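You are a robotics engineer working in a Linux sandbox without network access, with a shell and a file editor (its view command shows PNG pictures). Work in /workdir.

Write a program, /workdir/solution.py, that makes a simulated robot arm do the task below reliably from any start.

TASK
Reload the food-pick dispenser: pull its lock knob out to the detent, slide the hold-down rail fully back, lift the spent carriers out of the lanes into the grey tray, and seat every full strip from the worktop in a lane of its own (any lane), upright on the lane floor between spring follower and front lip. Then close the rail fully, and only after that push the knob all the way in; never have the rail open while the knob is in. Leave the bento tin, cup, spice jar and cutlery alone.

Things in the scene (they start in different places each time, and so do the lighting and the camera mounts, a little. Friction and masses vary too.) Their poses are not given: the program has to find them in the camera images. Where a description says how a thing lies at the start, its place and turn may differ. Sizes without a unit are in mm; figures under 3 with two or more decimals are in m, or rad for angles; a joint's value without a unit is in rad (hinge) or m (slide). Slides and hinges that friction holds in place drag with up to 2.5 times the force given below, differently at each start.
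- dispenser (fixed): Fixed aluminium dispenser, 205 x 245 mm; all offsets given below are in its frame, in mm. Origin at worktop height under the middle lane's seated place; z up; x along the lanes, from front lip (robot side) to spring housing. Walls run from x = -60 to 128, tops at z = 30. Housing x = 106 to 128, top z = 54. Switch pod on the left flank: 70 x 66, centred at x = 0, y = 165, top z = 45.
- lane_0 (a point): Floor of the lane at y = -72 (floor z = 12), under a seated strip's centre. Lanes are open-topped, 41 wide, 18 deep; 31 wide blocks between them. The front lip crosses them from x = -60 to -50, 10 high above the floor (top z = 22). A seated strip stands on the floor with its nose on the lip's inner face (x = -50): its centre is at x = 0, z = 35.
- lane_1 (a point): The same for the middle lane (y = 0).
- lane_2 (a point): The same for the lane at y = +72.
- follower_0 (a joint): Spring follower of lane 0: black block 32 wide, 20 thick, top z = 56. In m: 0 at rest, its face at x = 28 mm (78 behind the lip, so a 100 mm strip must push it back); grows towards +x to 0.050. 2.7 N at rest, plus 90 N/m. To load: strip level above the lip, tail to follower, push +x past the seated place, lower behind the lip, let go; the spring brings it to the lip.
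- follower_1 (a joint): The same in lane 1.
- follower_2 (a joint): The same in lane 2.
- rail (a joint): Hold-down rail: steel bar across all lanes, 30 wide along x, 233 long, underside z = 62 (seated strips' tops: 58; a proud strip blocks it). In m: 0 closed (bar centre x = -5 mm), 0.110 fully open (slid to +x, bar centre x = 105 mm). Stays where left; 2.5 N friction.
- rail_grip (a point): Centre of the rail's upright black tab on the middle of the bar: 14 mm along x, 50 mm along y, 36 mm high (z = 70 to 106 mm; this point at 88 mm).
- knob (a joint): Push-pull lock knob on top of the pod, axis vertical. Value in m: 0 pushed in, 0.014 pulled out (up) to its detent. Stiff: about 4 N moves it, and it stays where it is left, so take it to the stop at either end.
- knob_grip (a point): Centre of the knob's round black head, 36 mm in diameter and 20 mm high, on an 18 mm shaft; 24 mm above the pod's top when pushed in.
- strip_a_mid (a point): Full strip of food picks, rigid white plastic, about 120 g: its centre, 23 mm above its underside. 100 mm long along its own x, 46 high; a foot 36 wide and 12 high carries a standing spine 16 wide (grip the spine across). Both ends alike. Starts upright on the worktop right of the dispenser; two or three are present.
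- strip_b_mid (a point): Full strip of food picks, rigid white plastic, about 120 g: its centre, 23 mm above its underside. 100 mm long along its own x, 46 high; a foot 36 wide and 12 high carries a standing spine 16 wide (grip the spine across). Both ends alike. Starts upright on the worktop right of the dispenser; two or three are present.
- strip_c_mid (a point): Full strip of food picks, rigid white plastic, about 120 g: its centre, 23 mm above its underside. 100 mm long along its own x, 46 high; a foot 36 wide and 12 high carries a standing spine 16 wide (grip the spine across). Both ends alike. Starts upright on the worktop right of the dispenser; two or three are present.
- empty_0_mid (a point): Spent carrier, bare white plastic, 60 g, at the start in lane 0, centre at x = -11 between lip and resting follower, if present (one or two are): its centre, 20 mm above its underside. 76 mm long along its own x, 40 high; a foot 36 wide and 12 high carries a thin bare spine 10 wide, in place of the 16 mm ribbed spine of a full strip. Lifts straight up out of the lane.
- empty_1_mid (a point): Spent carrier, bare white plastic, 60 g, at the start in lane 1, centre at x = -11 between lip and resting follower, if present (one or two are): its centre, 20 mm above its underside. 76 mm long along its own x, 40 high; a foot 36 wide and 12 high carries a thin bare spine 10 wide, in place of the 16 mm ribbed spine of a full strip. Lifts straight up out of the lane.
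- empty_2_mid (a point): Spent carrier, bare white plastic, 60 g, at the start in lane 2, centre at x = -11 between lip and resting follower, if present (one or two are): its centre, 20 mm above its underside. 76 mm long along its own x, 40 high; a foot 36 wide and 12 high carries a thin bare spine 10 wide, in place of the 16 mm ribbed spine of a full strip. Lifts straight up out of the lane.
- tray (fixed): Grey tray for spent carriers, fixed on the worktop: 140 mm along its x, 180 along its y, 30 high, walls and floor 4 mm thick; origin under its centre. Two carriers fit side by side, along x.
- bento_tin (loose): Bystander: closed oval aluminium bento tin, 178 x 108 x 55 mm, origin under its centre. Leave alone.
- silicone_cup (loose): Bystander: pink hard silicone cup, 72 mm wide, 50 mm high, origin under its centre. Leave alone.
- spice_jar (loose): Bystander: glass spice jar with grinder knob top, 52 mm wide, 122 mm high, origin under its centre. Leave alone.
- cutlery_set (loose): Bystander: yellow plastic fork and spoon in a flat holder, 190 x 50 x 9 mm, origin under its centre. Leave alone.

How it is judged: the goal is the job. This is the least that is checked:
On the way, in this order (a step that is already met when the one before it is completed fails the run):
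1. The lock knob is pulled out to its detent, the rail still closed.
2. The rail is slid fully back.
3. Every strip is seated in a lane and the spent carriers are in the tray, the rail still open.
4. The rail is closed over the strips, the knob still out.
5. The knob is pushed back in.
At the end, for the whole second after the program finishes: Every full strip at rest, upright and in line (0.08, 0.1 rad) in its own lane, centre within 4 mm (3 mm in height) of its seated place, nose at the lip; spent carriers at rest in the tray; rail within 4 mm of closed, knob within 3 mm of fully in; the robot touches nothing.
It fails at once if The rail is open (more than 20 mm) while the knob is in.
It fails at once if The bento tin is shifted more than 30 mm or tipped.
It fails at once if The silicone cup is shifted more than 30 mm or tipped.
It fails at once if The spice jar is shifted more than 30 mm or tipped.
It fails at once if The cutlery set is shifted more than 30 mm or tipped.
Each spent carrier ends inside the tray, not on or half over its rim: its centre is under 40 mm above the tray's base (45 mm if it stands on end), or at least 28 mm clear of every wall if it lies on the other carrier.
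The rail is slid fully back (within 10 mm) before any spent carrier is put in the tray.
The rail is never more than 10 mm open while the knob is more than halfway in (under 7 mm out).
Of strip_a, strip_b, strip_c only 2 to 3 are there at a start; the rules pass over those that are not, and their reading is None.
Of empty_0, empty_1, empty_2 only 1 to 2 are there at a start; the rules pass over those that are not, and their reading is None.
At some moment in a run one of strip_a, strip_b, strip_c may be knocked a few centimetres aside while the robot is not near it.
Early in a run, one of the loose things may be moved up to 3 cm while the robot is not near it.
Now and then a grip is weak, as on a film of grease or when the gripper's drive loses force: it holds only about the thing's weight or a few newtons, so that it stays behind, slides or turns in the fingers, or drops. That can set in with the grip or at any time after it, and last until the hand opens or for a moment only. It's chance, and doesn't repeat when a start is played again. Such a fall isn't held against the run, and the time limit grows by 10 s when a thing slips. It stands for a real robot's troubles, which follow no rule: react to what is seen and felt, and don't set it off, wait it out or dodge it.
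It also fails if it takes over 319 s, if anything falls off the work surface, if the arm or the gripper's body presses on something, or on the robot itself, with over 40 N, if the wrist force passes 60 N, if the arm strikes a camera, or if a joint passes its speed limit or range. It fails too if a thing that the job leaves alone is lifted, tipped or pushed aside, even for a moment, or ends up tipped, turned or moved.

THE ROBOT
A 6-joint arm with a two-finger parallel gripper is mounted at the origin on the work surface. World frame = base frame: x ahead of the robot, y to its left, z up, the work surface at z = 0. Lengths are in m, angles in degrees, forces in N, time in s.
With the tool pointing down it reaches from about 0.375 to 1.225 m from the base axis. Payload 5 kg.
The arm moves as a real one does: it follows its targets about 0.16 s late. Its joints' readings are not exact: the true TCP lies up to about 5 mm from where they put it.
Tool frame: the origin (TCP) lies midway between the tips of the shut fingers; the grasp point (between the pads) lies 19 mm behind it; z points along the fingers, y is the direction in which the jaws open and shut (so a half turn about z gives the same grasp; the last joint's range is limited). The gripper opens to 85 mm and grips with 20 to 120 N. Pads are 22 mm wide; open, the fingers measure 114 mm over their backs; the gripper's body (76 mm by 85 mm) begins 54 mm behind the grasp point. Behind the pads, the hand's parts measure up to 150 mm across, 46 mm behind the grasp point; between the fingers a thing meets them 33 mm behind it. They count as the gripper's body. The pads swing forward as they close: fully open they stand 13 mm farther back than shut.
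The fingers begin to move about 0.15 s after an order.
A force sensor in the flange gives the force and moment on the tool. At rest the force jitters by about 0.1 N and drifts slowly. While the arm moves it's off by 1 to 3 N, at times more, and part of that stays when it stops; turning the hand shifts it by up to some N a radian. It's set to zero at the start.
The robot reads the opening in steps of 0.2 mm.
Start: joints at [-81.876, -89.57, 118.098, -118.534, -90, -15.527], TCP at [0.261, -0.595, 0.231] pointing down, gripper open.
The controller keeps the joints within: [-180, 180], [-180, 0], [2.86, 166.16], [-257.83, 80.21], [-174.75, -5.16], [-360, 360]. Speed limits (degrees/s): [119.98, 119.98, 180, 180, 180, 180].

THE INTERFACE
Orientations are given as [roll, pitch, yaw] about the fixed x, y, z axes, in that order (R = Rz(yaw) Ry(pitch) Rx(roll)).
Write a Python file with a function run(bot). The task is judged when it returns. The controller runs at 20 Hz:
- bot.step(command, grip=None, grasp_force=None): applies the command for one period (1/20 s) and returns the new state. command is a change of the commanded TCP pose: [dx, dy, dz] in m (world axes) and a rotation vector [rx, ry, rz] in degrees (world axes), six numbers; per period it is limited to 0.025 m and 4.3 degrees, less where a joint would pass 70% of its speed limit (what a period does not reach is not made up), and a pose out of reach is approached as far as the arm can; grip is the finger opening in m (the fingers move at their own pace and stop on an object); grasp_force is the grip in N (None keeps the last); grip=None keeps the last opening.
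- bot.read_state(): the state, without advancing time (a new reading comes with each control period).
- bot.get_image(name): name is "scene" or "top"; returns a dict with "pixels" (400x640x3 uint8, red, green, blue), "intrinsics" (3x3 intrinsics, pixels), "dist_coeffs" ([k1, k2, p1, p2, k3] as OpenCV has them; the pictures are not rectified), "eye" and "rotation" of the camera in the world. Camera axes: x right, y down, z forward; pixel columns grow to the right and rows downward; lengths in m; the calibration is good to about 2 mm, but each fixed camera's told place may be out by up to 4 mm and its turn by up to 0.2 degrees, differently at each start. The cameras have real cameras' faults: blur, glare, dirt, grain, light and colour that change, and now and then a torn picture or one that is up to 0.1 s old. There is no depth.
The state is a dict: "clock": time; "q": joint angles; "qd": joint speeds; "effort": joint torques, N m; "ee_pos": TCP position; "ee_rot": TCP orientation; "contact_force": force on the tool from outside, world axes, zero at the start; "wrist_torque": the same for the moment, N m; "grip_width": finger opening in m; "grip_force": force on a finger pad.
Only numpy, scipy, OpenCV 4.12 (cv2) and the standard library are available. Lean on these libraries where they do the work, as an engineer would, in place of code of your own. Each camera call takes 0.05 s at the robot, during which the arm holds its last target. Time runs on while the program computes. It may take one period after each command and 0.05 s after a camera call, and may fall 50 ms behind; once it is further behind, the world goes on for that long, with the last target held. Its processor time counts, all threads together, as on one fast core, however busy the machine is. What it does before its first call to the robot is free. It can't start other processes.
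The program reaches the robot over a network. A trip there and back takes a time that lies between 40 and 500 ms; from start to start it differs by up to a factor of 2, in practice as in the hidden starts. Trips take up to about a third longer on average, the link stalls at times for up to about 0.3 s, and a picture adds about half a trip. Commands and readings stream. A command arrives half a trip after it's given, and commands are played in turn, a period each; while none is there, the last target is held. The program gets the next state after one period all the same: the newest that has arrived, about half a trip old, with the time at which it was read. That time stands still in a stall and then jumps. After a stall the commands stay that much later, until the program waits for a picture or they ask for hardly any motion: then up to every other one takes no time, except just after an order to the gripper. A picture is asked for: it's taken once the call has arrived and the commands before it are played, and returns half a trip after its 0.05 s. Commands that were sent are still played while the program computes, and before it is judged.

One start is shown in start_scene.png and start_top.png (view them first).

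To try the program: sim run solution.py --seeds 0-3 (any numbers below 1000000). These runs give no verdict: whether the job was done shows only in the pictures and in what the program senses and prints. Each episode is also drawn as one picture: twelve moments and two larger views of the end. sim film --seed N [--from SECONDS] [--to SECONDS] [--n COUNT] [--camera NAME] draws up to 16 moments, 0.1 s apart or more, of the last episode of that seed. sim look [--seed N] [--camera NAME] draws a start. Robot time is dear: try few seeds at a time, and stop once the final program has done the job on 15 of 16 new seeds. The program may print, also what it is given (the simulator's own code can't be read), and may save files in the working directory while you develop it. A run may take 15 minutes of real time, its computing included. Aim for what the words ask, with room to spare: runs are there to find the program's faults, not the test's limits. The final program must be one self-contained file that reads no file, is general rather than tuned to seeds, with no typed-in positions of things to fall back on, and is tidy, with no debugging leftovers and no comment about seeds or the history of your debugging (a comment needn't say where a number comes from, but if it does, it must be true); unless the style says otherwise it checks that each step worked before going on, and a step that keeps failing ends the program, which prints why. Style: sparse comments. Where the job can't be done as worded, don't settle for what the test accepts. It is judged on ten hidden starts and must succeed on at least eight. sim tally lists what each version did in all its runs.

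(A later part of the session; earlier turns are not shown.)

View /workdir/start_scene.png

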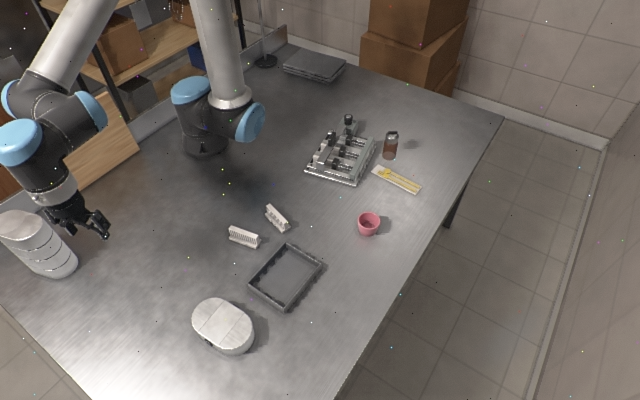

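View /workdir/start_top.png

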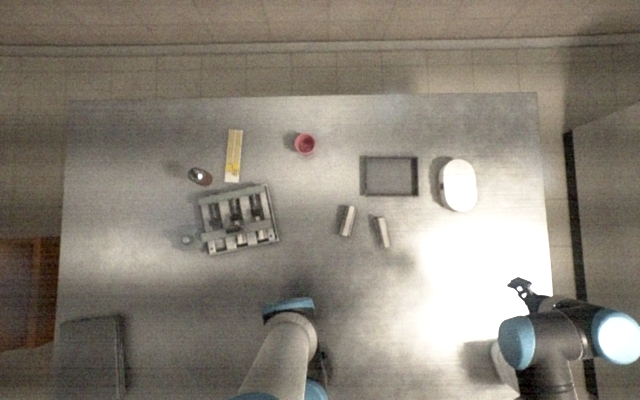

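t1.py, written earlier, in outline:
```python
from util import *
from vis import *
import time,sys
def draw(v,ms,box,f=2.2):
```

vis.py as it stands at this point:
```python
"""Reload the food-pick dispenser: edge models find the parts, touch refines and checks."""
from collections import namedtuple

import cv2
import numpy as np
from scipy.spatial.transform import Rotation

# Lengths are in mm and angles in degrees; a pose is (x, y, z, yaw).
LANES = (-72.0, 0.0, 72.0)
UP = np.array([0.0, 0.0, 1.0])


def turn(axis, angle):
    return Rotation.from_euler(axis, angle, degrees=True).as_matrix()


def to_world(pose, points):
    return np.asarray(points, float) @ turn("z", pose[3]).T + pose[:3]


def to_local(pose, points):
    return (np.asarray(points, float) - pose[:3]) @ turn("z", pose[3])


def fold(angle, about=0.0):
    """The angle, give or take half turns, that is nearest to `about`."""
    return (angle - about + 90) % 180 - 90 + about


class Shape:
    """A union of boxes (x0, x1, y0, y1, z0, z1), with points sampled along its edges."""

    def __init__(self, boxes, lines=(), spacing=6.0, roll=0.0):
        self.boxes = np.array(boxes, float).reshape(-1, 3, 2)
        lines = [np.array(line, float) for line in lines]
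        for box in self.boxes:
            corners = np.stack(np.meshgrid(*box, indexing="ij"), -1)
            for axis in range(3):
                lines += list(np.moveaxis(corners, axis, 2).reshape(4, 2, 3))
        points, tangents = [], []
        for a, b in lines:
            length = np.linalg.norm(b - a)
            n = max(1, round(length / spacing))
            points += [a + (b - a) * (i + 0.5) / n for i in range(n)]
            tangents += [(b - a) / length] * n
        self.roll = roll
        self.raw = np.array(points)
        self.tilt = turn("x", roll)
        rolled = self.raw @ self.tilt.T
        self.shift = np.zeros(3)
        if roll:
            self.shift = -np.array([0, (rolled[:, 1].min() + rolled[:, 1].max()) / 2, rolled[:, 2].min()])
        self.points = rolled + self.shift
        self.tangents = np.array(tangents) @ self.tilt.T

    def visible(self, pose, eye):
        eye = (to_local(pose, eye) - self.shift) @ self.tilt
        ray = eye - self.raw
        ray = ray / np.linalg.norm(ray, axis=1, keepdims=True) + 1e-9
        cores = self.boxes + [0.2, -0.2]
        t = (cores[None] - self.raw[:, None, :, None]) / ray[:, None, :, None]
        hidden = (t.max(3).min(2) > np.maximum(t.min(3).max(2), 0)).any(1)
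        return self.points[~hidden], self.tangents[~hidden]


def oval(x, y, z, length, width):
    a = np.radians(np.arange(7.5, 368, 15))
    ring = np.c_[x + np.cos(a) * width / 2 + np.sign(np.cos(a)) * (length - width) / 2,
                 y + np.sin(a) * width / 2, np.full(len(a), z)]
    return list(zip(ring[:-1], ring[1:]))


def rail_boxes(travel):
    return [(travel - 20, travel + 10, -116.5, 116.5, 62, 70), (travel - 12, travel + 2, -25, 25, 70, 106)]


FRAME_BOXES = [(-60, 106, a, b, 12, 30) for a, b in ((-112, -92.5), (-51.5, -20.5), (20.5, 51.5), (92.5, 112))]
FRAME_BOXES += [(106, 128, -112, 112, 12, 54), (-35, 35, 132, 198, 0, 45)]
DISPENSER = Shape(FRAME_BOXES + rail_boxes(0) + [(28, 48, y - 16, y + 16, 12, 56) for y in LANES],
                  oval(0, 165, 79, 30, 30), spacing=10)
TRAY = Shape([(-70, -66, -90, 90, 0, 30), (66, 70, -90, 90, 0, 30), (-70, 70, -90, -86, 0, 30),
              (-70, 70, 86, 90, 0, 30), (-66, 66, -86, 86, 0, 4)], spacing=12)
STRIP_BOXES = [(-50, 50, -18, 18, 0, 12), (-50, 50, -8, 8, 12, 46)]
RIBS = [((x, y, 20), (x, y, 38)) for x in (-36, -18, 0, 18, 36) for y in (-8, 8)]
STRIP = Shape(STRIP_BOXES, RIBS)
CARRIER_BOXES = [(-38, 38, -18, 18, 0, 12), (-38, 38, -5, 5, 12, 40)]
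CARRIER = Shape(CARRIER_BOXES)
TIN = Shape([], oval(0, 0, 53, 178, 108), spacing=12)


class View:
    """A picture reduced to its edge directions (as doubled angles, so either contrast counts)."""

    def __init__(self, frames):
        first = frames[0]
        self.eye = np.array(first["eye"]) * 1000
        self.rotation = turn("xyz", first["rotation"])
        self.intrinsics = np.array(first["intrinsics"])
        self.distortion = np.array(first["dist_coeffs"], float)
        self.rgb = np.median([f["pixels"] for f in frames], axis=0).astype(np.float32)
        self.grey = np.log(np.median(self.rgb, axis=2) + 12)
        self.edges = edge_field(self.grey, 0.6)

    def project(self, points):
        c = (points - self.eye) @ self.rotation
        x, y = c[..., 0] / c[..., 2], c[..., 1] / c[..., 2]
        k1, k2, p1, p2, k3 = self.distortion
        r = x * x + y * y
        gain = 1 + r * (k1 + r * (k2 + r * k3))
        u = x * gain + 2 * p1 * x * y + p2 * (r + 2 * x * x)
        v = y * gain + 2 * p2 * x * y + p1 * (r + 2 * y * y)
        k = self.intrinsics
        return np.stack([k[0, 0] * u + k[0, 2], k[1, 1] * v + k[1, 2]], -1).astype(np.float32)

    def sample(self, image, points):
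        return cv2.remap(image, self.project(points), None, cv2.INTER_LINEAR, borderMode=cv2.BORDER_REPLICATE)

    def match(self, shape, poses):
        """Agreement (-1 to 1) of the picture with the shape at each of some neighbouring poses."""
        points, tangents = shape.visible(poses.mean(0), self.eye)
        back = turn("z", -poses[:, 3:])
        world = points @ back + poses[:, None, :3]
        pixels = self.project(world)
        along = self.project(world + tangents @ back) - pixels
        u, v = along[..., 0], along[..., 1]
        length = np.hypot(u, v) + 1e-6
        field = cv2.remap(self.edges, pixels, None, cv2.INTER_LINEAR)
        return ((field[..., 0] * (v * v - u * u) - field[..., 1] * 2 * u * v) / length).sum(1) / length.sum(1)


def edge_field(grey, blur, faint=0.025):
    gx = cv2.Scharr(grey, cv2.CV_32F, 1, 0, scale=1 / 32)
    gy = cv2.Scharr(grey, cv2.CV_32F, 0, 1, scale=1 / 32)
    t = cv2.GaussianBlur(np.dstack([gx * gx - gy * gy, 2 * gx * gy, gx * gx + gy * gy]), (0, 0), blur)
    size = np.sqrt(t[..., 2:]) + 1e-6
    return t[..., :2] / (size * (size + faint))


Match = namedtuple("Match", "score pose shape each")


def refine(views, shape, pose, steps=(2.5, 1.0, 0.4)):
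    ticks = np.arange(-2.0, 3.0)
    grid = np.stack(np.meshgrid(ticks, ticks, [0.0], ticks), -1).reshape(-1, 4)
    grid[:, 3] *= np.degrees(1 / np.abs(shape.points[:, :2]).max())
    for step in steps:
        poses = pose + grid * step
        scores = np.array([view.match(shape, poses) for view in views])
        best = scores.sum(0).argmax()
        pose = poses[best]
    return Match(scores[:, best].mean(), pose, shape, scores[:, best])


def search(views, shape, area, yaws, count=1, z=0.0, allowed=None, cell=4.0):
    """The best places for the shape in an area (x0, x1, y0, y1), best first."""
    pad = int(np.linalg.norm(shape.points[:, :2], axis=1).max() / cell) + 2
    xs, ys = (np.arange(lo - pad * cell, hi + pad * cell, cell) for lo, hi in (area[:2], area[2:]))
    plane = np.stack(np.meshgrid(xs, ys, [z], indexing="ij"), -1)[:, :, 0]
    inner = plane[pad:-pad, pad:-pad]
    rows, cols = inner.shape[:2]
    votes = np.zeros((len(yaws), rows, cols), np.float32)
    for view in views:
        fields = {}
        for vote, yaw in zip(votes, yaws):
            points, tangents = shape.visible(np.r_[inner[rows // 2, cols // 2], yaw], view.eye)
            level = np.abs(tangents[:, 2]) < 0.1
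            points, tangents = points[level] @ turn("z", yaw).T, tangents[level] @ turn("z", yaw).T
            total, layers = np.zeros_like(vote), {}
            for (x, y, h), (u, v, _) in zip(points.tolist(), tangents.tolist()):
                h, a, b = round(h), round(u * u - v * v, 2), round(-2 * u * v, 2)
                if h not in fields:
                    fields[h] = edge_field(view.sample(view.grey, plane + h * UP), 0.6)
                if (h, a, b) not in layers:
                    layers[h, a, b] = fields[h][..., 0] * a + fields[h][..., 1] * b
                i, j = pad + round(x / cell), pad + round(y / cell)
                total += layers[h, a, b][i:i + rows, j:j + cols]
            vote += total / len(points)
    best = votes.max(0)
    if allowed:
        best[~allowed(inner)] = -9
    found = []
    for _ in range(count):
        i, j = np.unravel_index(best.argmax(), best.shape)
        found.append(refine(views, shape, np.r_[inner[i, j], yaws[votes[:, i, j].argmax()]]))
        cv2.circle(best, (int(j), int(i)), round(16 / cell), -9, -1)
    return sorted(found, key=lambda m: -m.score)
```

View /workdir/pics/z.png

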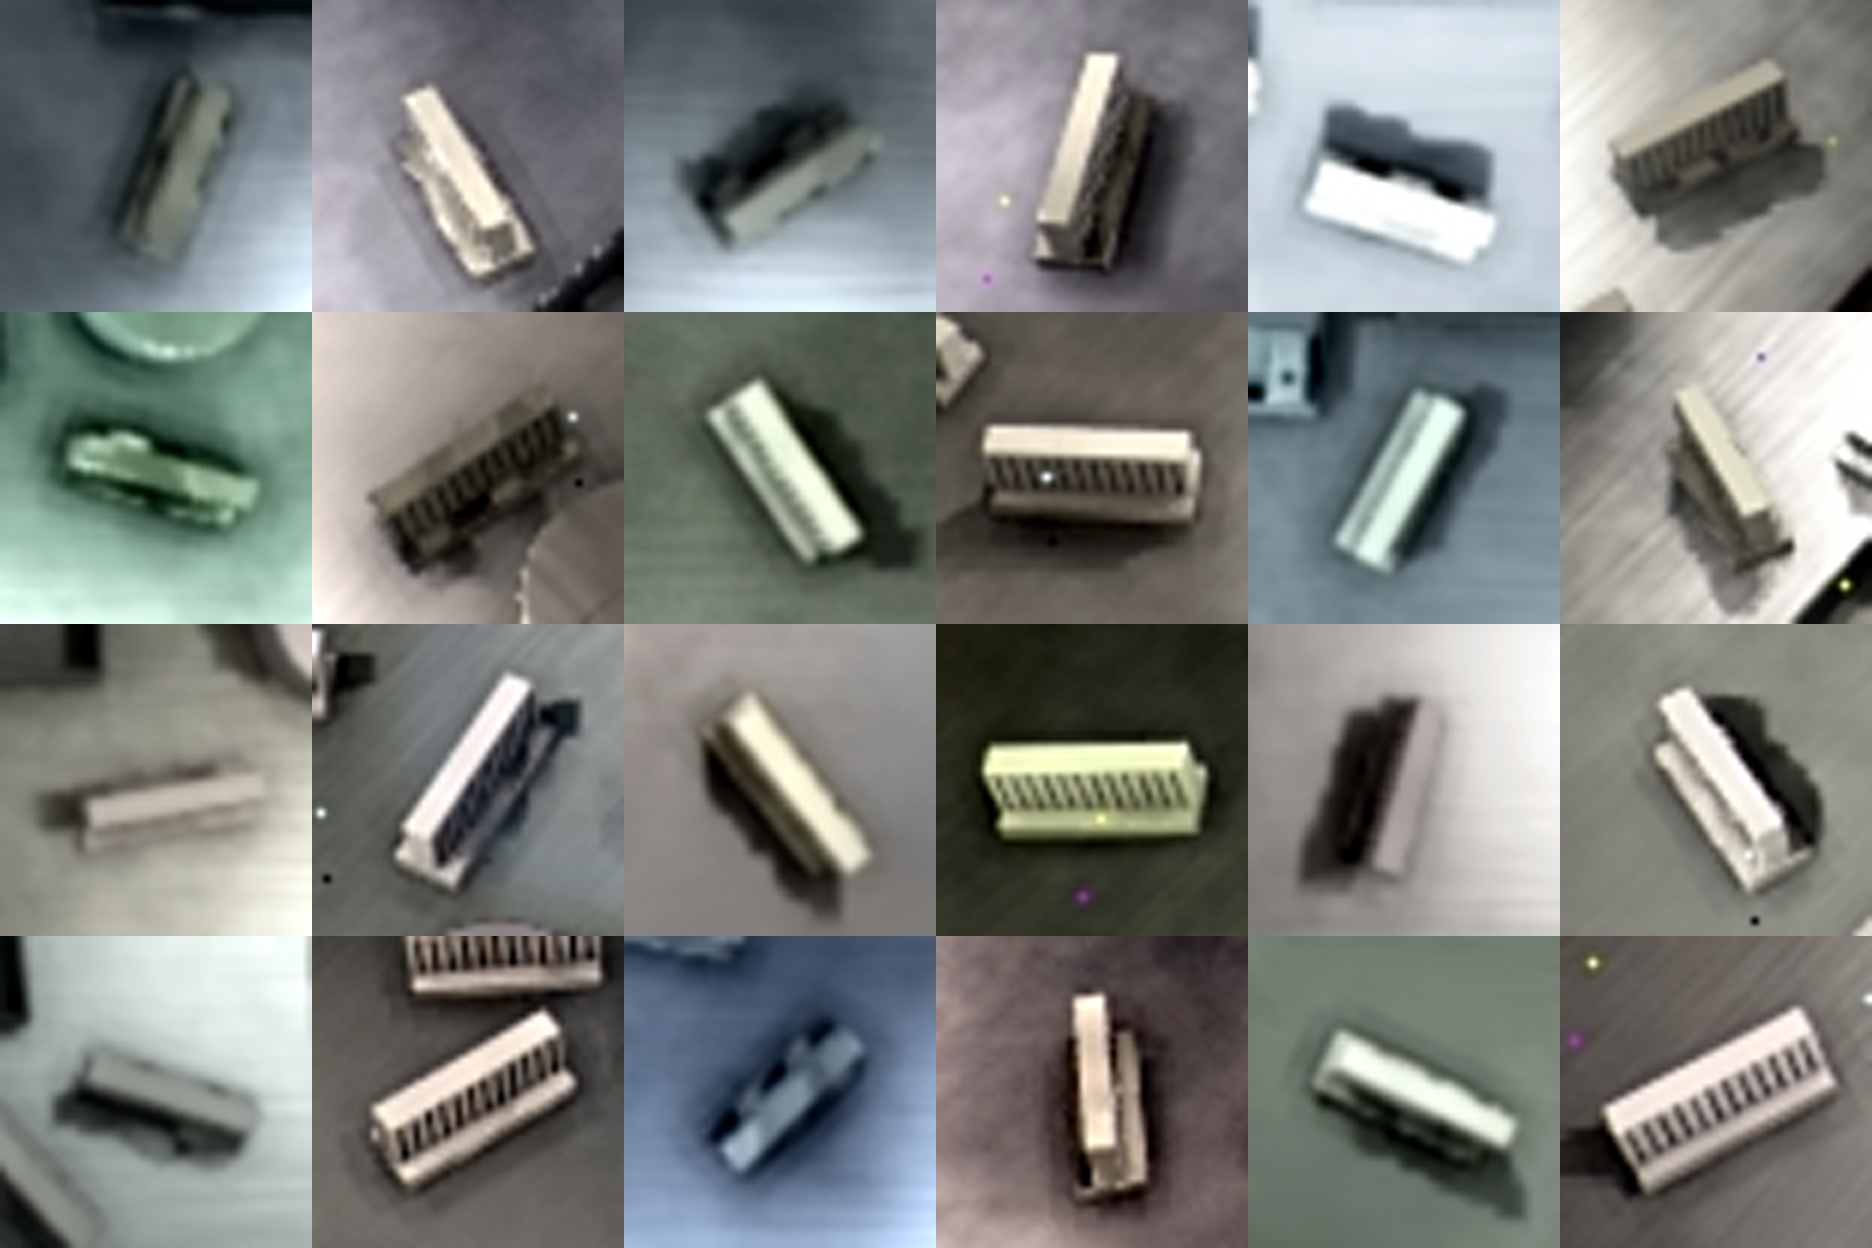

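```bash
cd /workdir; cat > t2.py <<'E'
from t1 import *
ims=[];ims2=[]
R={}
for s in range(24):
    d=load(s); V=[View(d[c][:4]) for c in ('top','scene')]
    A=(300,950,-650,500)
    D=search(V,DISPENSER,A,np.arange(-36,37,3.),3)[0]
    T=search(V,TRAY,A,np.arange(-90,90,5.),3,allowed=lambda p:np.linalg.norm(to_local(D.pose,p)-[34,0,0],axis=-1)>150)[0]
    B=search(V,TIN,A,np.arange(-90,90,10.),3,allowed=lambda p:(np.linalg.norm(to_local(D.pose,p)-[34,0,0],axis=-1)>150)&(np.linalg.norm(to_local(T.pose,p),axis=-1)>110))[0]
    R[s]=[m.pose for m in (D,T,B)]
    print(s,*[(refine(V[:1],m.shape,m.pose).pose-refine(V[1:],m.shape,m.pose).pose)[[0,1,3]] for m in (D,T,B)])
    for v,L,(x0,x1,y0,y1) in zip(V,(ims,ims2),((180,480,130,290),(160,400,100,320))):
        l=np.log(cv2.GaussianBlur(v.rgb,(0,0),.8)+5); w=(l[...,0]+l[...,1])/2-l[...,2]
        w8=np.clip(w*300+128,0,255).astype(np.uint8); w=(w8.astype(float)-cv2.medianBlur(w8,51))/300
        L.append(np.clip(w*1500+80,0,255).astype(np.uint8)[y0:y1,x0:x1])
pickle.dump(R,open('data/big.pkl','wb'))
cv2.imwrite('pics/z.png',np.vstack([grid(ims,6),cv2.resize(grid(ims2,8),(1800,620))]))
E
OMP_NUM_THREADS=1 python3 t2.py
```

View /workdir/pics/z.png

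```text
0 [ 4.5 -4.9 -0.2] [ 2.   -1.6  -0.51] [ 0.4  -2.   -0.97]
1 [-4.8  4.8  0.2] [-2.9   6.6   0.76] [-6.8   6.    0.71]
2 [ 7.9  -3.   -0.14] [ 1.6  -2.1  -0.89] [ 2.5  -1.4  -1.49]
3 [-1.2   1.6  -0.41] [-3.3  -0.4  -0.64] [-1.4  -0.8   0.65]
4 [ 3.   -0.2  -0.64] [-1.4   3.1  -0.38] [1.9  1.   1.62]
5 [ 1.6   2.1  -0.64] [-3.1   1.4  -1.59] [-1.5   2.5  -0.65]
6 [ 2.5   0.8  -0.78] [ 2.5   1.7  -0.38] [ 2.9   1.6  -3.11]
7 [-1.2  -1.6  -0.29] [-2.9  -1.7   0.13] [ 1.1  -1.4   2.78]
8 [-7.7   4.1  -0.58] [-9.9  10.7   1.85] [-9.3   2.2  -3.17]
9 [ 9.2  -1.9  -0.46] [ 2.   -2.    0.25] [ 5.   -0.6  -2.26]
10 [-4.6 -3.3  0. ] [-3.9 -0.4  0. ] [-5.   -0.4   0.26]
11 [-0.4   7.1  -0.61] [-4.1   7.5  -0.38] [-4.1  8.5 -4.4]
12 [-6.7  10.9   0.17] [-9.5 12.6 -0.7] [-5.8   7.1   2.01]
13 [ 2.5   7.9  -0.43] [ 1.4   5.5  -0.64] [ 3.    5.   -1.29]
14 [ 2.5  -1.9  -0.69] [ 0.    7.   -2.61] [4.1  0.6  1.23]
15 [-1.7  -1.2  -0.23] [-6.1   6.2  -1.34] [ 1.2  -0.8  -0.52]
16 [-6.5  -2.   -0.52] [-12.8   -2.5    0.25] [-8.1  -3.6   1.75]
17 [-6.    3.5  -0.29] [-5.6   1.9  -0.89] [-7.1   3.5  -2.46]
18 [-4.4   2.3  -1.04] [-4.8   1.4  -0.13] [-1.   2.  -2.2]
19 [7.5  0.   0.58] [1.   3.   0.64] [ 7.9   4.2  -0.26]
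20 [-3.7   4.1  -0.81] [0.   5.5  0.64] [-0.4   1.8  -4.53]
21 [ 4.    2.9  -0.43] [ 2.5   4.3  -1.21] [4.   2.1  0.19]
22 [ 1.    1.4  -0.35] [-1.2  -0.4  -1.02] [-1.6  -0.6   1.55]
23 [ 1.4  -0.4  -0.43] [ 0.2   1.5  -1.21] [ 0.   -0.8  -0.26]
```

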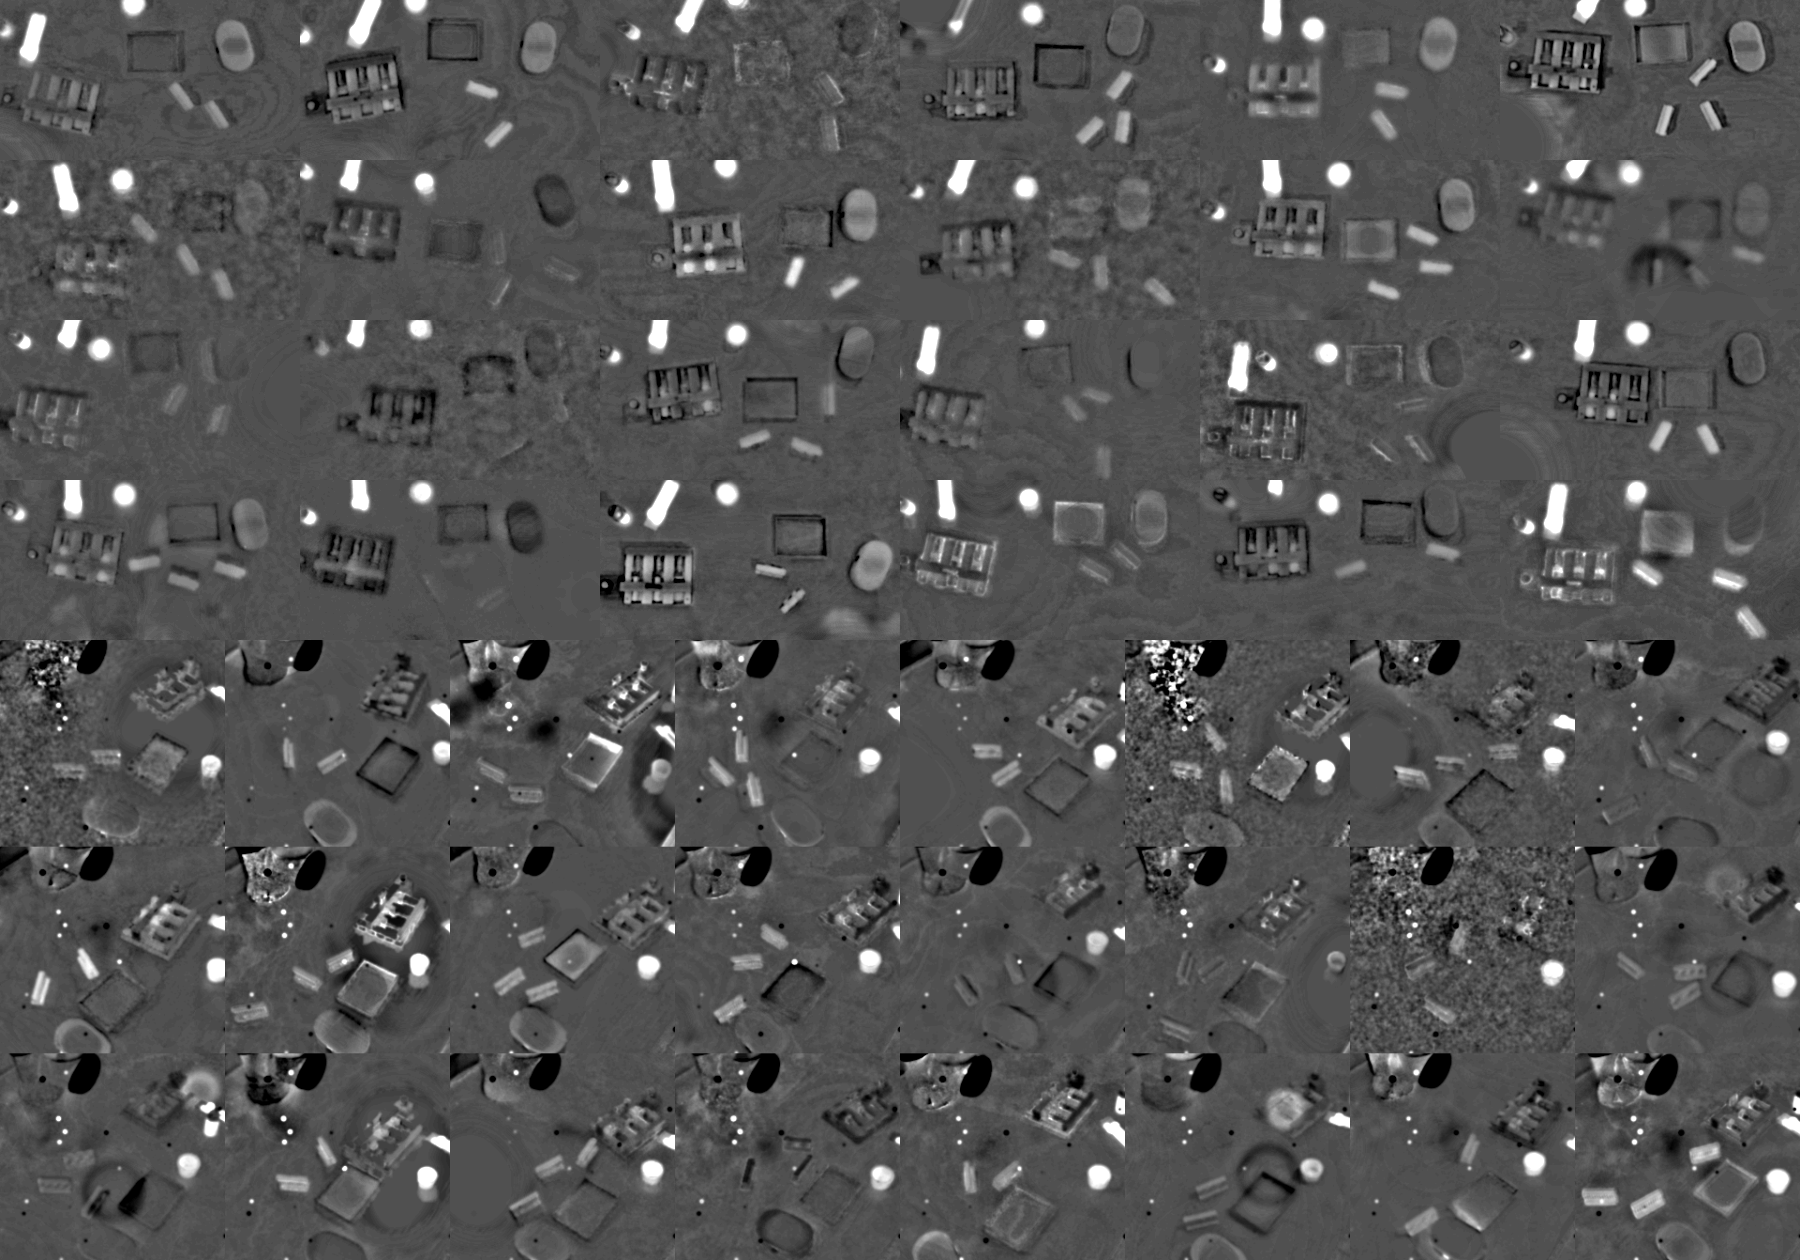

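```bash
cd /workdir; python3 - <<'E'
s=open('vis.py').read()
s=s.replace('''        return ((field[..., 0] * (v * v - u * u) - field[..., 1] * 2 * u * v) / length).sum(1) / length.sum(1)
''','''        agreement = (field[..., 0] * (v * v - u * u) - field[..., 1] * 2 * u * v) / length ** 2
        # Ends tell a part from any long line, and top edges are free of shadows.
        weight = length * (2 - np.abs(tangents[:, 0])) * (1 + (points[:, 2] > 25))
        return (agreement * weight).sum(1) / weight.sum(1)
''')
s=s.replace('''def __init__(self, frames):''','''def __init__(self, frames, shift=0.0):''').replace('''* 1000
''','''* 1000 + shift
''')
open('vis.py','w').write(s)
E
cat > t3.py <<'E'
from t1 import *
R=pickle.load(open('data/big.pkl','rb'))
ims=[]
for s in range(24):
    d=load(s); V=[View(d[c][:3]) for c in ('top','scene')]
    gap=np.mean([refine(V[:1],sh,p,(4,2,1,.4)).pose-refine(V[1:],sh,p,(4,2,1,.4)).pose for sh,p in zip((DISPENSER,TRAY,TIN),R[s])],0)[:3]
    V[0].eye-=gap*.35; V[1].eye+=gap*.65
    D,T,B=[refine(V,sh,p) for sh,p in zip((DISPENSER,TRAY,TIN),R[s])]
    def ok(p):
        a=to_local(D.pose,p); b=np.abs(to_local(T.pose,p)); c=np.abs(to_local(B.pose,p))
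        return (a[...,1]<-135)&((b[...,0]>85)|(b[...,1]>105))&(np.hypot(np.maximum(c[...,0]-35,0),c[...,1])>68)
    S=search(V,STRIP,(270,850,-600,200),np.arange(-90,90,6.),16,allowed=ok)
    K=[]
    for m in S:
        if all((np.abs(to_local(k.pose,m.pose[:3]))[:2]>[80,44]).any() for k in K): K.append(m)
    print(s,gap[:2],*['%s%s'%(k.pose[:2].astype(int),k.each) for k in K[:5]])
    ims.append(draw(V[1],[D,T,B]+[k for k in K if k.score>.36],(150,460,90,360),1.6))
cv2.imwrite('pics/z.png',grid(ims[8:20],4))
E
OMP_NUM_THREADS=1 python3 t3.py
```

```text
0 [ 0.4  -2.93] [ 496 -208][0.56 0.51] [ 436 -326][0.55 0.46] [ 634 -208][0.31 0.17]
1 [-6.6   5.87] [ 377 -276][0.54 0.6 ] [ 526 -222][0.53 0.53] [572  53][0.35 0.16] [ 770 -171][0.17 0.29]
2 [ 3.33 -1.93] [ 513 -336][0.66 0.58] [ 363 -335][0.63 0.51] [ 636 -203][0.2  0.27]
3 [-2.13 -0.2 ] [ 374 -354][0.64 0.59] [ 358 -241][0.6  0.62] [ 513 -344][0.62 0.57] [565 -27][0.28 0.17]
4 [0.73 1.87] [ 409 -221][0.63 0.42] [ 525 -249][0.59 0.42] [ 762 -127][0.33 0.16] [ 767 -208][0.12 0.27] [592  -8][0.2  0.12]
5 [-1.4   1.87] [ 570 -295][0.63 0.55] [ 404 -160][0.65 0.51] [ 418 -319][0.6  0.47]
6 [1.33 1.2 ] [605 -87][0.58 0.51] [ 423 -356][0.61 0.45] [ 500 -237][0.57 0.46] [427 -37][0.37 0.18] [ 753 -327][0.11 0.25]
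7 [-1.67 -1.67] [ 398 -247][0.67 0.65] [ 466 -457][0.56 0.68] [ 538 -242][0.68 0.47]
8 [-9.67  5.47] [ 393 -421][0.33 0.46] [ 444 -254][0.23 0.54] [ 714 -420][0.31 0.22]
9 [ 5.27 -1.2 ] [ 396 -456][0.51 0.54] [ 500 -135][0.58 0.42] [ 456 -261][0.58 0.37] [ 550 -145][0.21 0.2 ]
10 [-2.4  -2.27] [ 562 -318][0.53 0.53] [ 379 -177][0.54 0.47] [ 452 -357][0.52 0.43] [ 631 -193][0.15 0.33] [549 -18][0.23 0.18]
11 [-3.87  8.33] [ 473 -415][0.41 0.48] [ 406 -103][0.35 0.48] [ 397 -245][0.37 0.44] [ 678 -276][0.18 0.27] [ 631 -346][0.15 0.19]
12 [-7.87 10.  ] [ 544 -175][0.53 0.6 ] [ 476 -334][0.34 0.6 ] [ 676 -274][0.28 0.07]
13 [1.53 6.87] [ 374 -284][0.55 0.55] [ 456 -232][0.58 0.49] [ 510 -459][0.46 0.52]
14 [1.8 0.2] [ 406 -264][0.57 0.66] [430 -93][0.6  0.57] [ 566 -347][0.5 0.6]
15 [-4.4  4.2] [ 572 -260][0.45 0.59] [ 528 -177][0.4  0.64] [ 347 -273][0.42 0.5 ]
16 [-9.93 -2.  ] [ 392 -192][0.56 0.6 ] [ 398 -319][0.36 0.6 ] [ 543 -296][0.42 0.48]
17 [-6.67  3.  ] [ 425 -141][0.64 0.48] [ 421 -304][0.6  0.48] [ 601 -119][0.4  0.21]
18 [-3.8   2.07] [ 503 -370][0.52 0.52] [530 -81][0.49 0.49] [ 465 -212][0.44 0.4 ] [ 742 -212][0.37 0.17] [ 660 -352][0.24 0.24]
19 [4.6  3.73] [470 -55][0.61 0.59] [ 560 -135][0.62 0.49] [ 425 -265][0.47 0.56] [ 678 -259][0.34 0.16]
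20 [-2.27  4.4 ] [ 525 -176][0.61 0.45] [ 420 -251][0.4 0.6] [ 565 -319][0.34 0.13] [ 734 -317][0.21 0.21]
21 [3.   3.07] [ 509 -264][0.55 0.52] [ 560 -373][0.54 0.49]
22 [-1.  0.] [ 560 -405][0.57 0.57] [498 -92][0.51 0.56] [536  39][0.34 0.07] [ 582 -236][0.23 0.1 ] [ 693 -474][0.1 0.2]
23 [-0.07  0.  ] [ 357 -412][0.55 0.65] [ 499 -342][0.5 0.7] [517 -67][0.54 0.65]
```

```bash
cd /workdir; cat > e1_body.py <<'E'

import pickle
def run(bot):
    np.set_printoptions(precision=2,suppress=True,linewidth=200)
    V=[View([bot.get_image(c) for _ in range(3)]) for c in ('top','scene')]
    D=search(V,DISPENSER,(300,800,-200,500),np.arange(-36,37,3.),3)[0].pose
    s=bot.step([0]*6); P=np.array(s['ee_pos'])*1000; Y=[s['ee_rot'][2]]; log=[]; G=[85]
    def step(d=np.zeros(3),dy=0,g=None,f=None,tag=''):
        P[:]+=d; Y[0]+=dy
        if g is not None: G[0]=g
        s=bot.step([*(d/1000),0,0,dy],None if g is None else g/1000,f)
        r=turn('z',D[3])
        log.append((tag,np.r_[s['clock'],to_local(D,P),to_local(D,s['ee_pos']*1000),s['contact_force']@r,s['wrist_torque']@r,G[0],s['grip_width']*1000,s['grip_force']])); return log[-1][1]
    def move(p,y,T,tag='move',hold=10):
        a=to_world(D,p)-P; b=y+D[3]-Y[0]; u=np.linspace(0,1,int(T*20)+1); u=np.diff(u*u*(3-2*u))
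        for k in u: step(a*k,b*k,tag=tag)
        for i in range(hold): r=step(tag='hold')
        return r
    step(g=0,f=20)
    move([-5,-70,160],0,3); r=move([-5,-70,82],0,1); f0=r[7:10]
    for i in range(100):
        r=step(np.array([0,0,-.3]),tag='down')
        if r[9]-f0[2]>4: break
    for i in range(10): step(tag='press')
    move([-5,-70,130],0,.7); step(g=80); move([-5,0,130],0,.7); r=move([-5,3,85],0,.7); f0=r[7:10]
    for g in np.arange(76,40,-.6):
        r=step(g=g,tag='close')
        if np.linalg.norm(r[7:10]-f0)>8: break
    for i in range(10): r=step(tag='press')
    for i in range(60):
        f=r[7:10]-f0
        r=step(turn('z',D[3])@np.array([0,np.clip(f[1]*.008,-.2,.2),0]),g=max(G[0]-.4,30),tag='adm')
    step(g=80)
    for i in range(15): step(tag='open')
    move([-5,0,130],0,.7)
    pickle.dump(log,open('/workdir/data/log.pkl','wb'))
E
cat vis.py e1_body.py > e1.py; sim run e1.py --seeds 3; python3 - <<'E'
import pickle,numpy as np
L=pickle.load(open('/workdir/data/log.pkl','rb'))
for i,(t,r) in enumerate(L):
    if i%(6 if t in('move',) else 3 if t in ('hold','adm') else 2)==0: print(t.ljust(5),' '.join('%.2f'%x for x in r))
E
```

```text
seed 3: ran (22.37 s, 0.57 s of it while the program computed)
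  peaks (forces smoothed over 0.04 s; joint_speed as a share of its limit): {'wrist_N': 37.52, 'joint_speed': 0.35}
seed 3 drawn, picture: /workdir/pics/film_25_3.png
1 run
      1.88 -228.46 -720.42 231.35 -228.46 -720.42 231.35 -0.10 0.02 -0.07 -0.00 0.00 0.01 0.00 85.38 0.00
move  2.17 -222.21 -702.21 229.35 -227.98 -719.03 231.20 -0.62 -0.53 -0.61 -0.07 0.03 -0.00 0.00 74.34 0.00
move  2.48 -205.22 -652.78 223.93 -219.92 -695.73 228.67 -0.24 -1.29 -0.23 -0.07 0.03 -0.00 0.00 29.62 0.00
move  2.77 -180.20 -579.93 215.94 -201.60 -643.03 223.02 0.47 -1.41 0.07 -0.06 0.01 0.00 0.00 0.00 0.00
move  3.08 -149.80 -491.47 206.23 -175.51 -567.97 214.90 -3.38 -1.73 0.08 -0.04 0.02 0.00 0.00 0.00 0.00
move  3.38 -116.73 -395.21 195.67 -144.39 -478.36 205.08 -1.31 -0.75 -0.58 -0.02 0.02 -0.00 0.00 0.00 0.00
move  3.67 -83.66 -298.95 185.11 -111.98 -384.76 194.69 -0.32 -0.36 0.51 0.00 0.02 -0.00 0.00 0.00 0.00
move  3.98 -53.27 -210.49 175.41 -78.32 -286.93 183.83 -1.01 -1.62 1.22 0.01 0.00 -0.01 0.00 0.00 0.00
move  4.28 -28.24 -137.64 167.42 -48.93 -200.62 174.33 0.55 0.19 -0.01 0.03 0.00 -0.01 0.00 0.00 0.00
move  4.57 -11.26 -88.21 162.00 -25.90 -132.47 166.88 -1.15 1.07 0.20 0.04 -0.00 0.00 0.00 0.00 0.00
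move  4.88 -5.00 -70.00 160.00 -10.11 -85.37 161.70 -0.73 1.71 -1.34 0.06 -0.00 -0.01 0.00 0.00 0.00
hold  5.03 -5.00 -70.00 160.00 -6.43 -74.27 160.46 -0.29 0.20 -0.93 0.06 -0.01 -0.01 0.00 0.00 0.00
hold  5.17 -5.00 -70.00 160.00 -5.29 -70.82 160.09 -1.03 0.01 -0.86 0.01 0.00 -0.00 0.00 0.00 0.00
hold  5.33 -5.00 -70.00 160.00 -5.05 -70.11 160.00 -1.03 0.10 -0.65 -0.01 0.01 -0.00 0.00 0.00 0.00
move  5.47 -5.00 -70.00 157.82 -5.01 -70.02 160.00 -1.39 -0.05 -1.01 -0.01 0.01 -0.00 0.00 0.00 0.00
move  5.78 -5.00 -70.00 132.54 -4.85 -70.04 154.52 -0.58 -0.38 0.22 -0.01 0.01 -0.00 0.00 0.00 0.00
move  6.08 -5.00 -70.00 98.85 -4.83 -70.04 127.46 -1.11 -0.42 0.10 -0.01 0.01 -0.00 0.00 0.00 0.00
move  6.38 -5.00 -70.00 82.00 -4.92 -70.03 95.73 -1.46 0.72 -1.47 -0.00 0.01 -0.00 0.00 0.00 0.00
hold  6.53 -5.00 -70.00 82.00 -5.09 -69.99 85.87 -2.01 0.19 -0.93 -0.01 0.01 -0.00 0.00 0.00 0.00
hold  6.67 -5.00 -70.00 82.00 -5.08 -69.98 82.64 -1.31 0.39 0.02 -0.01 0.01 -0.00 0.00 0.00 0.00
hold  6.83 -5.00 -70.00 82.00 -5.02 -69.99 82.09 -1.47 0.19 -0.19 -0.01 0.01 -0.00 0.00 0.00 0.00
down  6.97 -5.00 -70.00 81.40 -5.00 -70.00 82.01 -1.25 0.24 0.11 -0.01 0.01 0.00 0.00 0.00 0.00
down  7.08 -5.00 -70.00 80.80 -4.99 -70.00 81.96 -1.48 0.05 0.06 -0.01 0.02 -0.00 0.00 0.00 0.00
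down  7.17 -5.00 -70.00 80.20 -4.99 -70.00 81.64 -1.66 -0.01 -0.17 -0.02 0.01 -0.00 0.00 0.00 0.00
down  7.28 -5.00 -70.00 79.60 -4.99 -70.00 81.12 -1.41 0.17 -0.22 -0.01 0.01 -0.00 0.00 0.00 0.00
down  7.32 -5.00 -70.00 79.00 -5.00 -70.00 80.88 -1.56 0.11 -0.30 -0.01 0.02 -0.00 0.00 0.00 0.00
down  7.47 -5.00 -70.00 78.40 -5.01 -70.00 79.99 -1.29 0.12 -0.42 -0.01 0.01 -0.00 0.00 0.00 0.00
down  7.58 -5.00 -70.00 77.80 -5.00 -70.00 79.64 -1.36 -0.04 -0.33 -0.01 0.02 -0.01 0.00 0.00 0.00
down  7.67 -5.00 -70.00 77.20 -4.99 -70.00 79.19 -1.27 -0.06 -0.05 -0.02 0.01 -0.00 0.00 0.00 0.00
down  7.78 -5.00 -70.00 76.60 -5.00 -70.00 78.64 -1.37 -0.44 -0.46 -0.00 0.01 -0.00 0.00 0.00 0.00
down  7.87 -5.00 -70.00 76.00 -5.00 -70.00 78.10 -1.24 -0.28 -0.10 -0.01 0.01 -0.00 0.00 0.00 0.00
down  7.97 -5.00 -70.00 75.40 -5.00 -70.00 77.45 -1.23 0.32 -0.48 -0.01 0.01 0.01 0.00 0.00 0.00
down  8.07 -5.00 -70.00 74.80 -5.00 -70.00 76.85 -1.10 -0.10 -0.06 -0.02 0.01 0.00 0.00 0.00 0.00
down  8.17 -5.00 -70.00 74.20 -5.00 -70.00 76.30 -1.30 -0.06 -0.54 -0.01 0.01 -0.01 0.00 0.00 0.00
down  8.28 -5.00 -70.00 73.60 -5.00 -70.00 75.65 -1.61 0.19 -0.31 -0.01 0.01 0.00 0.00 0.00 0.00
down  8.38 -5.00 -70.00 73.00 -5.00 -70.00 75.05 -1.34 -0.20 -0.32 -0.02 0.01 0.00 0.00 0.00 0.00
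down  8.47 -5.00 -70.00 72.40 -5.00 -70.00 74.45 -1.34 -0.23 -0.19 -0.01 0.02 -0.00 0.00 0.00 0.00
down  8.57 -5.00 -70.00 71.80 -5.00 -70.00 73.85 -1.03 -0.09 -0.51 -0.01 0.01 -0.00 0.00 0.00 0.00
down  8.68 -5.00 -70.00 71.20 -5.00 -70.00 73.25 -1.21 0.28 -0.42 -0.01 0.01 -0.01 0.00 0.00 0.00
down  8.78 -5.00 -70.00 70.60 -5.00 -70.00 72.65 -1.46 0.55 -0.44 -0.00 0.02 -0.00 0.00 0.00 0.00
down  8.88 -5.00 -70.00 70.00 -5.00 -70.00 72.05 -1.49 -0.05 -0.45 -0.01 0.01 0.00 0.00 0.00 0.00
down  8.97 -5.00 -70.00 69.40 -5.00 -70.00 71.45 -1.02 0.15 -0.14 -0.01 0.02 -0.00 0.00 0.00 0.00
down  9.07 -5.00 -70.00 68.80 -5.00 -70.00 70.90 -1.09 0.65 -0.43 -0.01 0.02 -0.00 0.00 0.00 0.00
down  9.18 -5.00 -70.00 68.20 -5.00 -70.00 70.25 -1.28 0.16 -0.12 -0.01 0.01 0.00 0.00 0.00 0.01
press 9.28 -5.00 -70.00 67.90 -4.64 -70.06 69.98 -5.41 2.36 14.82 0.72 1.09 0.00 0.00 0.00 7.63
press 9.38 -5.00 -70.00 67.90 -4.07 -70.11 69.84 -5.40 5.08 23.31 1.41 1.09 0.02 0.00 0.00 11.84
press 9.47 -5.00 -70.00 67.90 -3.50 -70.16 69.70 -5.25 6.88 31.54 2.09 1.08 0.01 0.00 0.00 15.91
press 9.57 -5.00 -70.00 67.90 -3.12 -70.19 69.64 -4.93 8.30 35.13 2.43 1.06 0.02 0.00 0.00 17.60
press 9.68 -5.00 -70.00 67.90 -2.98 -70.20 69.63 -4.88 8.34 35.69 2.52 1.05 0.02 0.00 0.00 18.04
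move  9.97 -5.00 -70.00 86.00 -3.02 -70.17 69.81 2.77 7.65 20.25 2.18 -1.14 0.00 0.00 0.00 10.38
move  10.28 -5.00 -70.00 122.67 -5.01 -70.01 87.94 -0.61 -0.65 -0.76 -0.01 0.01 -0.00 0.00 0.00 0.00
hold  10.57 -5.00 -70.00 130.00 -4.72 -70.07 121.84 -1.46 0.30 -0.46 -0.00 0.02 -0.01 0.00 0.00 0.00
hold  10.72 -5.00 -70.00 130.00 -4.79 -70.05 128.56 -0.68 -0.09 -1.15 -0.02 0.01 -0.01 0.00 0.00 0.00
hold  10.88 -5.00 -70.00 130.00 -4.94 -70.01 129.79 -1.20 -0.14 -0.63 -0.01 0.01 -0.00 0.00 0.00 0.00
      10.97 -5.00 -70.00 130.00 -4.98 -70.00 129.94 -1.15 -0.12 -0.65 -0.01 0.02 0.00 80.00 0.00 0.00
move  11.18 -5.00 -56.12 130.00 -5.00 -69.97 129.99 -1.34 -0.11 -0.74 -0.03 0.02 0.00 80.00 0.00 0.00
move  11.47 -5.00 -13.88 130.00 -4.88 -53.48 130.01 -2.29 -0.38 -0.90 -0.09 0.03 0.00 80.00 36.98 0.00
hold  11.77 -5.00 0.00 130.00 -4.85 -15.15 130.01 -1.62 -0.09 -0.44 0.06 0.02 -0.00 80.00 78.75 0.00
hold  11.93 -5.00 0.00 130.00 -4.97 -3.21 130.00 -0.81 0.80 -0.34 0.07 0.01 0.01 80.00 80.04 0.00
hold  12.07 -5.00 0.00 130.00 -5.01 -0.52 129.99 -1.24 -0.38 -0.70 -0.00 0.01 -0.00 80.00 80.04 0.00
move  12.38 -5.00 0.59 121.08 -5.00 -0.01 129.98 -1.42 -0.16 -0.43 -0.02 0.01 -0.00 80.00 80.04 0.00
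move  12.68 -5.00 2.41 93.92 -4.81 0.70 119.44 -1.05 0.43 0.15 -0.03 0.01 -0.01 80.00 80.04 0.00
hold  12.97 -5.00 3.00 85.00 -4.98 2.39 94.05 -0.70 0.62 -0.89 -0.01 0.01 -0.00 80.00 80.04 0.00
hold  13.12 -5.00 3.00 85.00 -5.11 2.86 86.98 -1.70 -0.40 -0.21 -0.01 0.01 -0.00 80.00 80.04 0.00
hold  13.28 -5.00 3.00 85.00 -5.05 2.98 85.29 -1.74 -0.56 -0.32 -0.01 0.01 -0.00 80.00 80.04 0.00
close 13.47 -5.00 3.00 85.00 -5.01 3.00 85.02 -1.39 -0.11 -0.41 -0.02 0.01 0.00 75.40 80.04 0.00
close 13.57 -5.00 3.00 85.00 -5.00 3.00 85.00 -1.44 0.20 -0.32 -0.01 0.01 0.00 74.20 80.04 0.00
close 13.68 -5.00 3.00 85.00 -5.00 3.00 85.00 -1.15 -0.03 -0.64 -0.02 0.01 -0.00 73.00 79.49 0.00
close 13.78 -5.00 3.00 85.00 -5.00 3.00 85.00 -1.33 -0.06 -0.47 -0.01 0.01 -0.00 71.80 75.07 0.00
close 13.88 -5.00 3.00 85.00 -5.00 3.00 85.00 -1.34 -0.02 -0.67 -0.01 0.01 0.01 70.60 73.97 0.00
close 13.97 -5.00 3.00 85.00 -5.00 3.00 84.99 -1.41 0.16 -0.66 -0.02 0.01 0.01 69.40 72.68 0.00
close 14.07 -5.00 3.00 85.00 -5.00 3.00 85.00 -1.44 0.12 -0.56 -0.01 0.01 -0.01 68.20 71.58 0.00
close 14.17 -5.00 3.00 85.00 -5.00 3.00 85.00 -1.36 0.14 -0.40 -0.02 0.01 -0.00 67.00 70.66 0.00
close 14.28 -5.00 3.00 85.00 -5.00 3.00 85.00 -1.30 0.19 -0.51 -0.01 0.01 -0.00 65.80 69.18 0.00
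close 14.38 -5.00 3.00 85.00 -5.00 3.00 85.00 -1.36 0.32 -0.40 -0.01 0.01 -0.00 64.60 67.90 0.00
close 14.47 -5.00 3.00 85.00 -5.00 3.00 85.00 -1.22 -0.07 -0.38 -0.01 0.01 -0.00 63.40 66.79 0.00
close 14.57 -5.00 3.00 85.00 -5.00 3.00 85.00 -1.30 0.23 -0.38 -0.01 0.01 -0.00 62.20 65.50 0.00
close 14.68 -5.00 3.00 85.00 -5.00 3.00 85.00 -1.53 0.01 -0.38 -0.01 0.01 0.00 61.00 64.40 0.00
close 14.77 -5.00 3.00 85.00 -5.00 3.00 85.00 -1.57 0.00 -0.44 -0.01 0.01 0.00 59.80 63.48 0.00
close 14.88 -5.00 3.00 85.00 -5.00 3.00 85.00 -1.40 0.16 -0.51 -0.01 0.01 -0.01 58.60 62.01 0.00
close 14.97 -5.00 3.00 85.00 -5.00 3.00 85.00 -1.41 0.12 -0.33 -0.01 0.01 0.00 57.40 60.72 0.00
close 15.07 -5.00 3.00 85.00 -5.00 3.00 85.00 -1.30 -0.13 -0.42 -0.01 0.01 0.00 56.20 59.62 0.00
close 15.18 -5.00 3.00 85.00 -5.00 3.00 85.00 -1.37 0.07 -0.44 -0.01 0.01 0.00 55.00 58.33 0.00
close 15.28 -5.00 3.00 85.00 -5.00 3.00 85.00 -1.45 0.17 -0.42 -0.02 0.01 -0.00 53.80 57.22 0.00
close 15.38 -5.00 3.00 85.00 -4.98 2.92 85.02 -3.09 -5.45 4.38 -1.79 0.52 -0.07 52.60 55.94 2.90
press 15.47 -5.00 3.00 85.00 -4.84 2.55 85.18 -5.64 -13.77 9.11 -4.15 1.12 -0.15 52.00 54.83 6.88
press 15.57 -5.00 3.00 85.00 -4.61 2.16 85.36 -5.60 -21.42 10.49 -6.23 1.13 -0.18 52.00 53.73 10.58
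press 15.68 -5.00 3.00 85.00 -4.38 1.78 85.54 -5.34 -28.20 12.65 -8.27 1.13 -0.21 52.00 52.62 14.23
press 15.78 -5.00 3.00 85.00 -4.26 1.58 85.63 -4.69 -26.76 9.89 -7.77 1.03 -0.20 52.00 52.26 13.52
press 15.88 -5.00 3.00 85.00 -4.26 1.57 85.63 -4.63 -26.88 9.79 -7.73 1.02 -0.19 52.00 52.26 13.47
adm   15.97 -5.00 2.80 85.00 -4.26 1.57 85.63 -4.54 -26.73 9.80 -7.74 1.02 -0.19 51.60 52.26 13.46
adm   16.12 -5.00 2.20 85.00 -4.26 1.56 85.63 -4.40 -26.73 9.87 -7.70 1.01 -0.19 50.40 52.26 13.40
adm   16.27 -5.00 1.60 85.00 -4.19 1.26 85.68 -5.14 -28.65 13.45 -8.33 1.10 -0.21 49.20 51.70 14.36
adm   16.42 -5.00 1.00 85.00 -3.98 0.68 85.85 -5.29 -26.05 13.50 -7.61 1.02 -0.19 48.00 50.78 13.07
adm   16.57 -5.00 0.40 85.00 -3.80 0.14 86.01 -4.54 -22.73 15.40 -6.83 0.88 -0.20 46.80 49.68 18.14
adm   16.73 -5.00 -0.08 85.00 -3.81 -0.04 86.00 -3.66 -13.69 15.60 -4.41 0.62 -0.22 45.60 49.68 18.27
adm   16.88 -5.00 -0.34 85.00 -3.81 -0.21 85.99 -2.76 -5.02 15.15 -2.14 0.36 -0.23 44.40 49.68 18.40
adm   17.02 -5.00 -0.41 85.00 -3.82 -0.33 85.97 -1.16 0.97 14.39 -0.42 -0.05 -0.22 43.20 49.68 18.58
adm   17.18 -5.00 -0.36 85.00 -3.82 -0.38 85.96 -0.36 4.40 13.67 0.48 -0.30 -0.20 42.00 49.68 18.72
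adm   17.32 -5.00 -0.25 85.00 -3.82 -0.40 85.96 -0.05 4.65 13.72 0.65 -0.34 -0.21 40.80 49.68 18.72
adm   17.48 -5.00 -0.14 85.00 -3.83 -0.34 85.96 -0.44 4.21 13.95 0.51 -0.27 -0.22 39.60 49.68 18.73
adm   17.62 -5.00 -0.05 85.00 -3.83 -0.30 85.96 -0.94 3.15 14.04 0.26 -0.18 -0.21 38.40 49.68 18.77
adm   17.77 -5.00 0.01 85.00 -3.83 -0.27 85.96 -0.88 2.01 14.25 -0.13 -0.14 -0.21 37.20 49.68 18.77
adm   17.93 -5.00 0.05 85.00 -3.83 -0.24 85.96 -0.81 0.89 14.29 -0.47 -0.11 -0.20 36.00 49.68 18.78
adm   18.07 -5.00 0.06 85.00 -3.83 -0.22 85.96 -1.12 -0.11 14.40 -0.69 -0.07 -0.20 34.80 49.68 18.78
adm   18.23 -5.00 0.05 85.00 -3.83 -0.22 85.96 -0.98 -0.53 14.45 -0.80 -0.06 -0.20 33.60 49.68 18.78
adm   18.38 -5.00 0.03 85.00 -3.83 -0.22 85.96 -0.97 -0.55 14.25 -0.81 -0.04 -0.20 32.40 49.68 18.78
adm   18.52 -5.00 0.01 85.00 -3.83 -0.23 85.96 -1.13 -0.33 14.44 -0.79 -0.06 -0.20 31.20 49.68 18.78
adm   18.68 -5.00 -0.00 85.00 -3.82 -0.24 85.97 -0.92 -0.49 14.21 -0.78 -0.09 -0.19 30.00 49.68 18.78
adm   18.82 -5.00 -0.02 85.00 -3.82 -0.26 85.97 -0.85 -0.54 13.95 -0.79 -0.12 -0.20 30.00 49.68 18.78
      18.98 -5.00 -0.03 85.00 -3.82 -0.27 85.97 -1.03 -0.50 13.90 -0.78 -0.14 -0.20 80.00 49.68 18.78
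open  19.07 -5.00 -0.03 85.00 -3.82 -0.29 85.97 -0.71 -0.33 13.64 -0.78 -0.16 -0.20 80.00 49.68 18.78
open  19.18 -5.00 -0.03 85.00 -3.82 -0.29 85.97 -0.63 -0.42 13.87 -0.77 -0.17 -0.20 80.00 49.68 18.76
open  19.27 -5.00 -0.03 85.00 -4.57 -0.11 85.38 -1.71 0.20 -0.17 -0.01 0.06 0.00 80.00 56.67 0.00
open  19.38 -5.00 -0.03 85.00 -4.98 -0.03 85.03 -1.22 0.13 0.02 -0.01 0.01 -0.00 80.00 71.02 0.00
open  19.48 -5.00 -0.03 85.00 -4.99 -0.03 85.01 -1.02 0.04 0.04 -0.02 0.01 -0.00 80.00 79.86 0.00
open  19.57 -5.00 -0.03 85.00 -5.00 -0.03 85.00 -1.19 0.02 -0.20 -0.01 0.01 -0.00 80.00 80.04 0.00
open  19.68 -5.00 -0.03 85.00 -5.00 -0.03 85.00 -1.05 0.21 -0.03 -0.02 0.01 0.00 80.00 80.04 0.00
move  19.88 -5.00 -0.03 90.31 -5.00 -0.03 85.00 -0.88 0.19 -0.10 -0.02 0.01 -0.00 80.00 80.04 0.00
move  20.18 -5.00 -0.01 116.88 -5.11 -0.02 92.02 -1.33 -0.26 -1.86 -0.02 0.01 0.00 80.00 80.04 0.00
hold  20.48 -5.00 -0.00 130.00 -4.87 -0.02 117.08 -1.08 -0.21 -0.13 -0.01 0.01 -0.00 80.00 80.04 0.00
hold  20.62 -5.00 -0.00 130.00 -4.81 -0.01 126.50 -1.13 -0.07 -0.75 -0.02 0.01 -0.01 80.00 80.04 0.00
hold  20.77 -5.00 -0.00 130.00 -4.90 -0.00 129.45 -1.64 -0.19 -0.52 -0.01 0.01 -0.00 80.00 80.04 0.00
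hold  20.93 -5.00 -0.00 130.00 -4.97 0.00 129.92 -0.75 0.06 -0.58 -0.01 0.02 0.00 80.00 80.04 0.00
```

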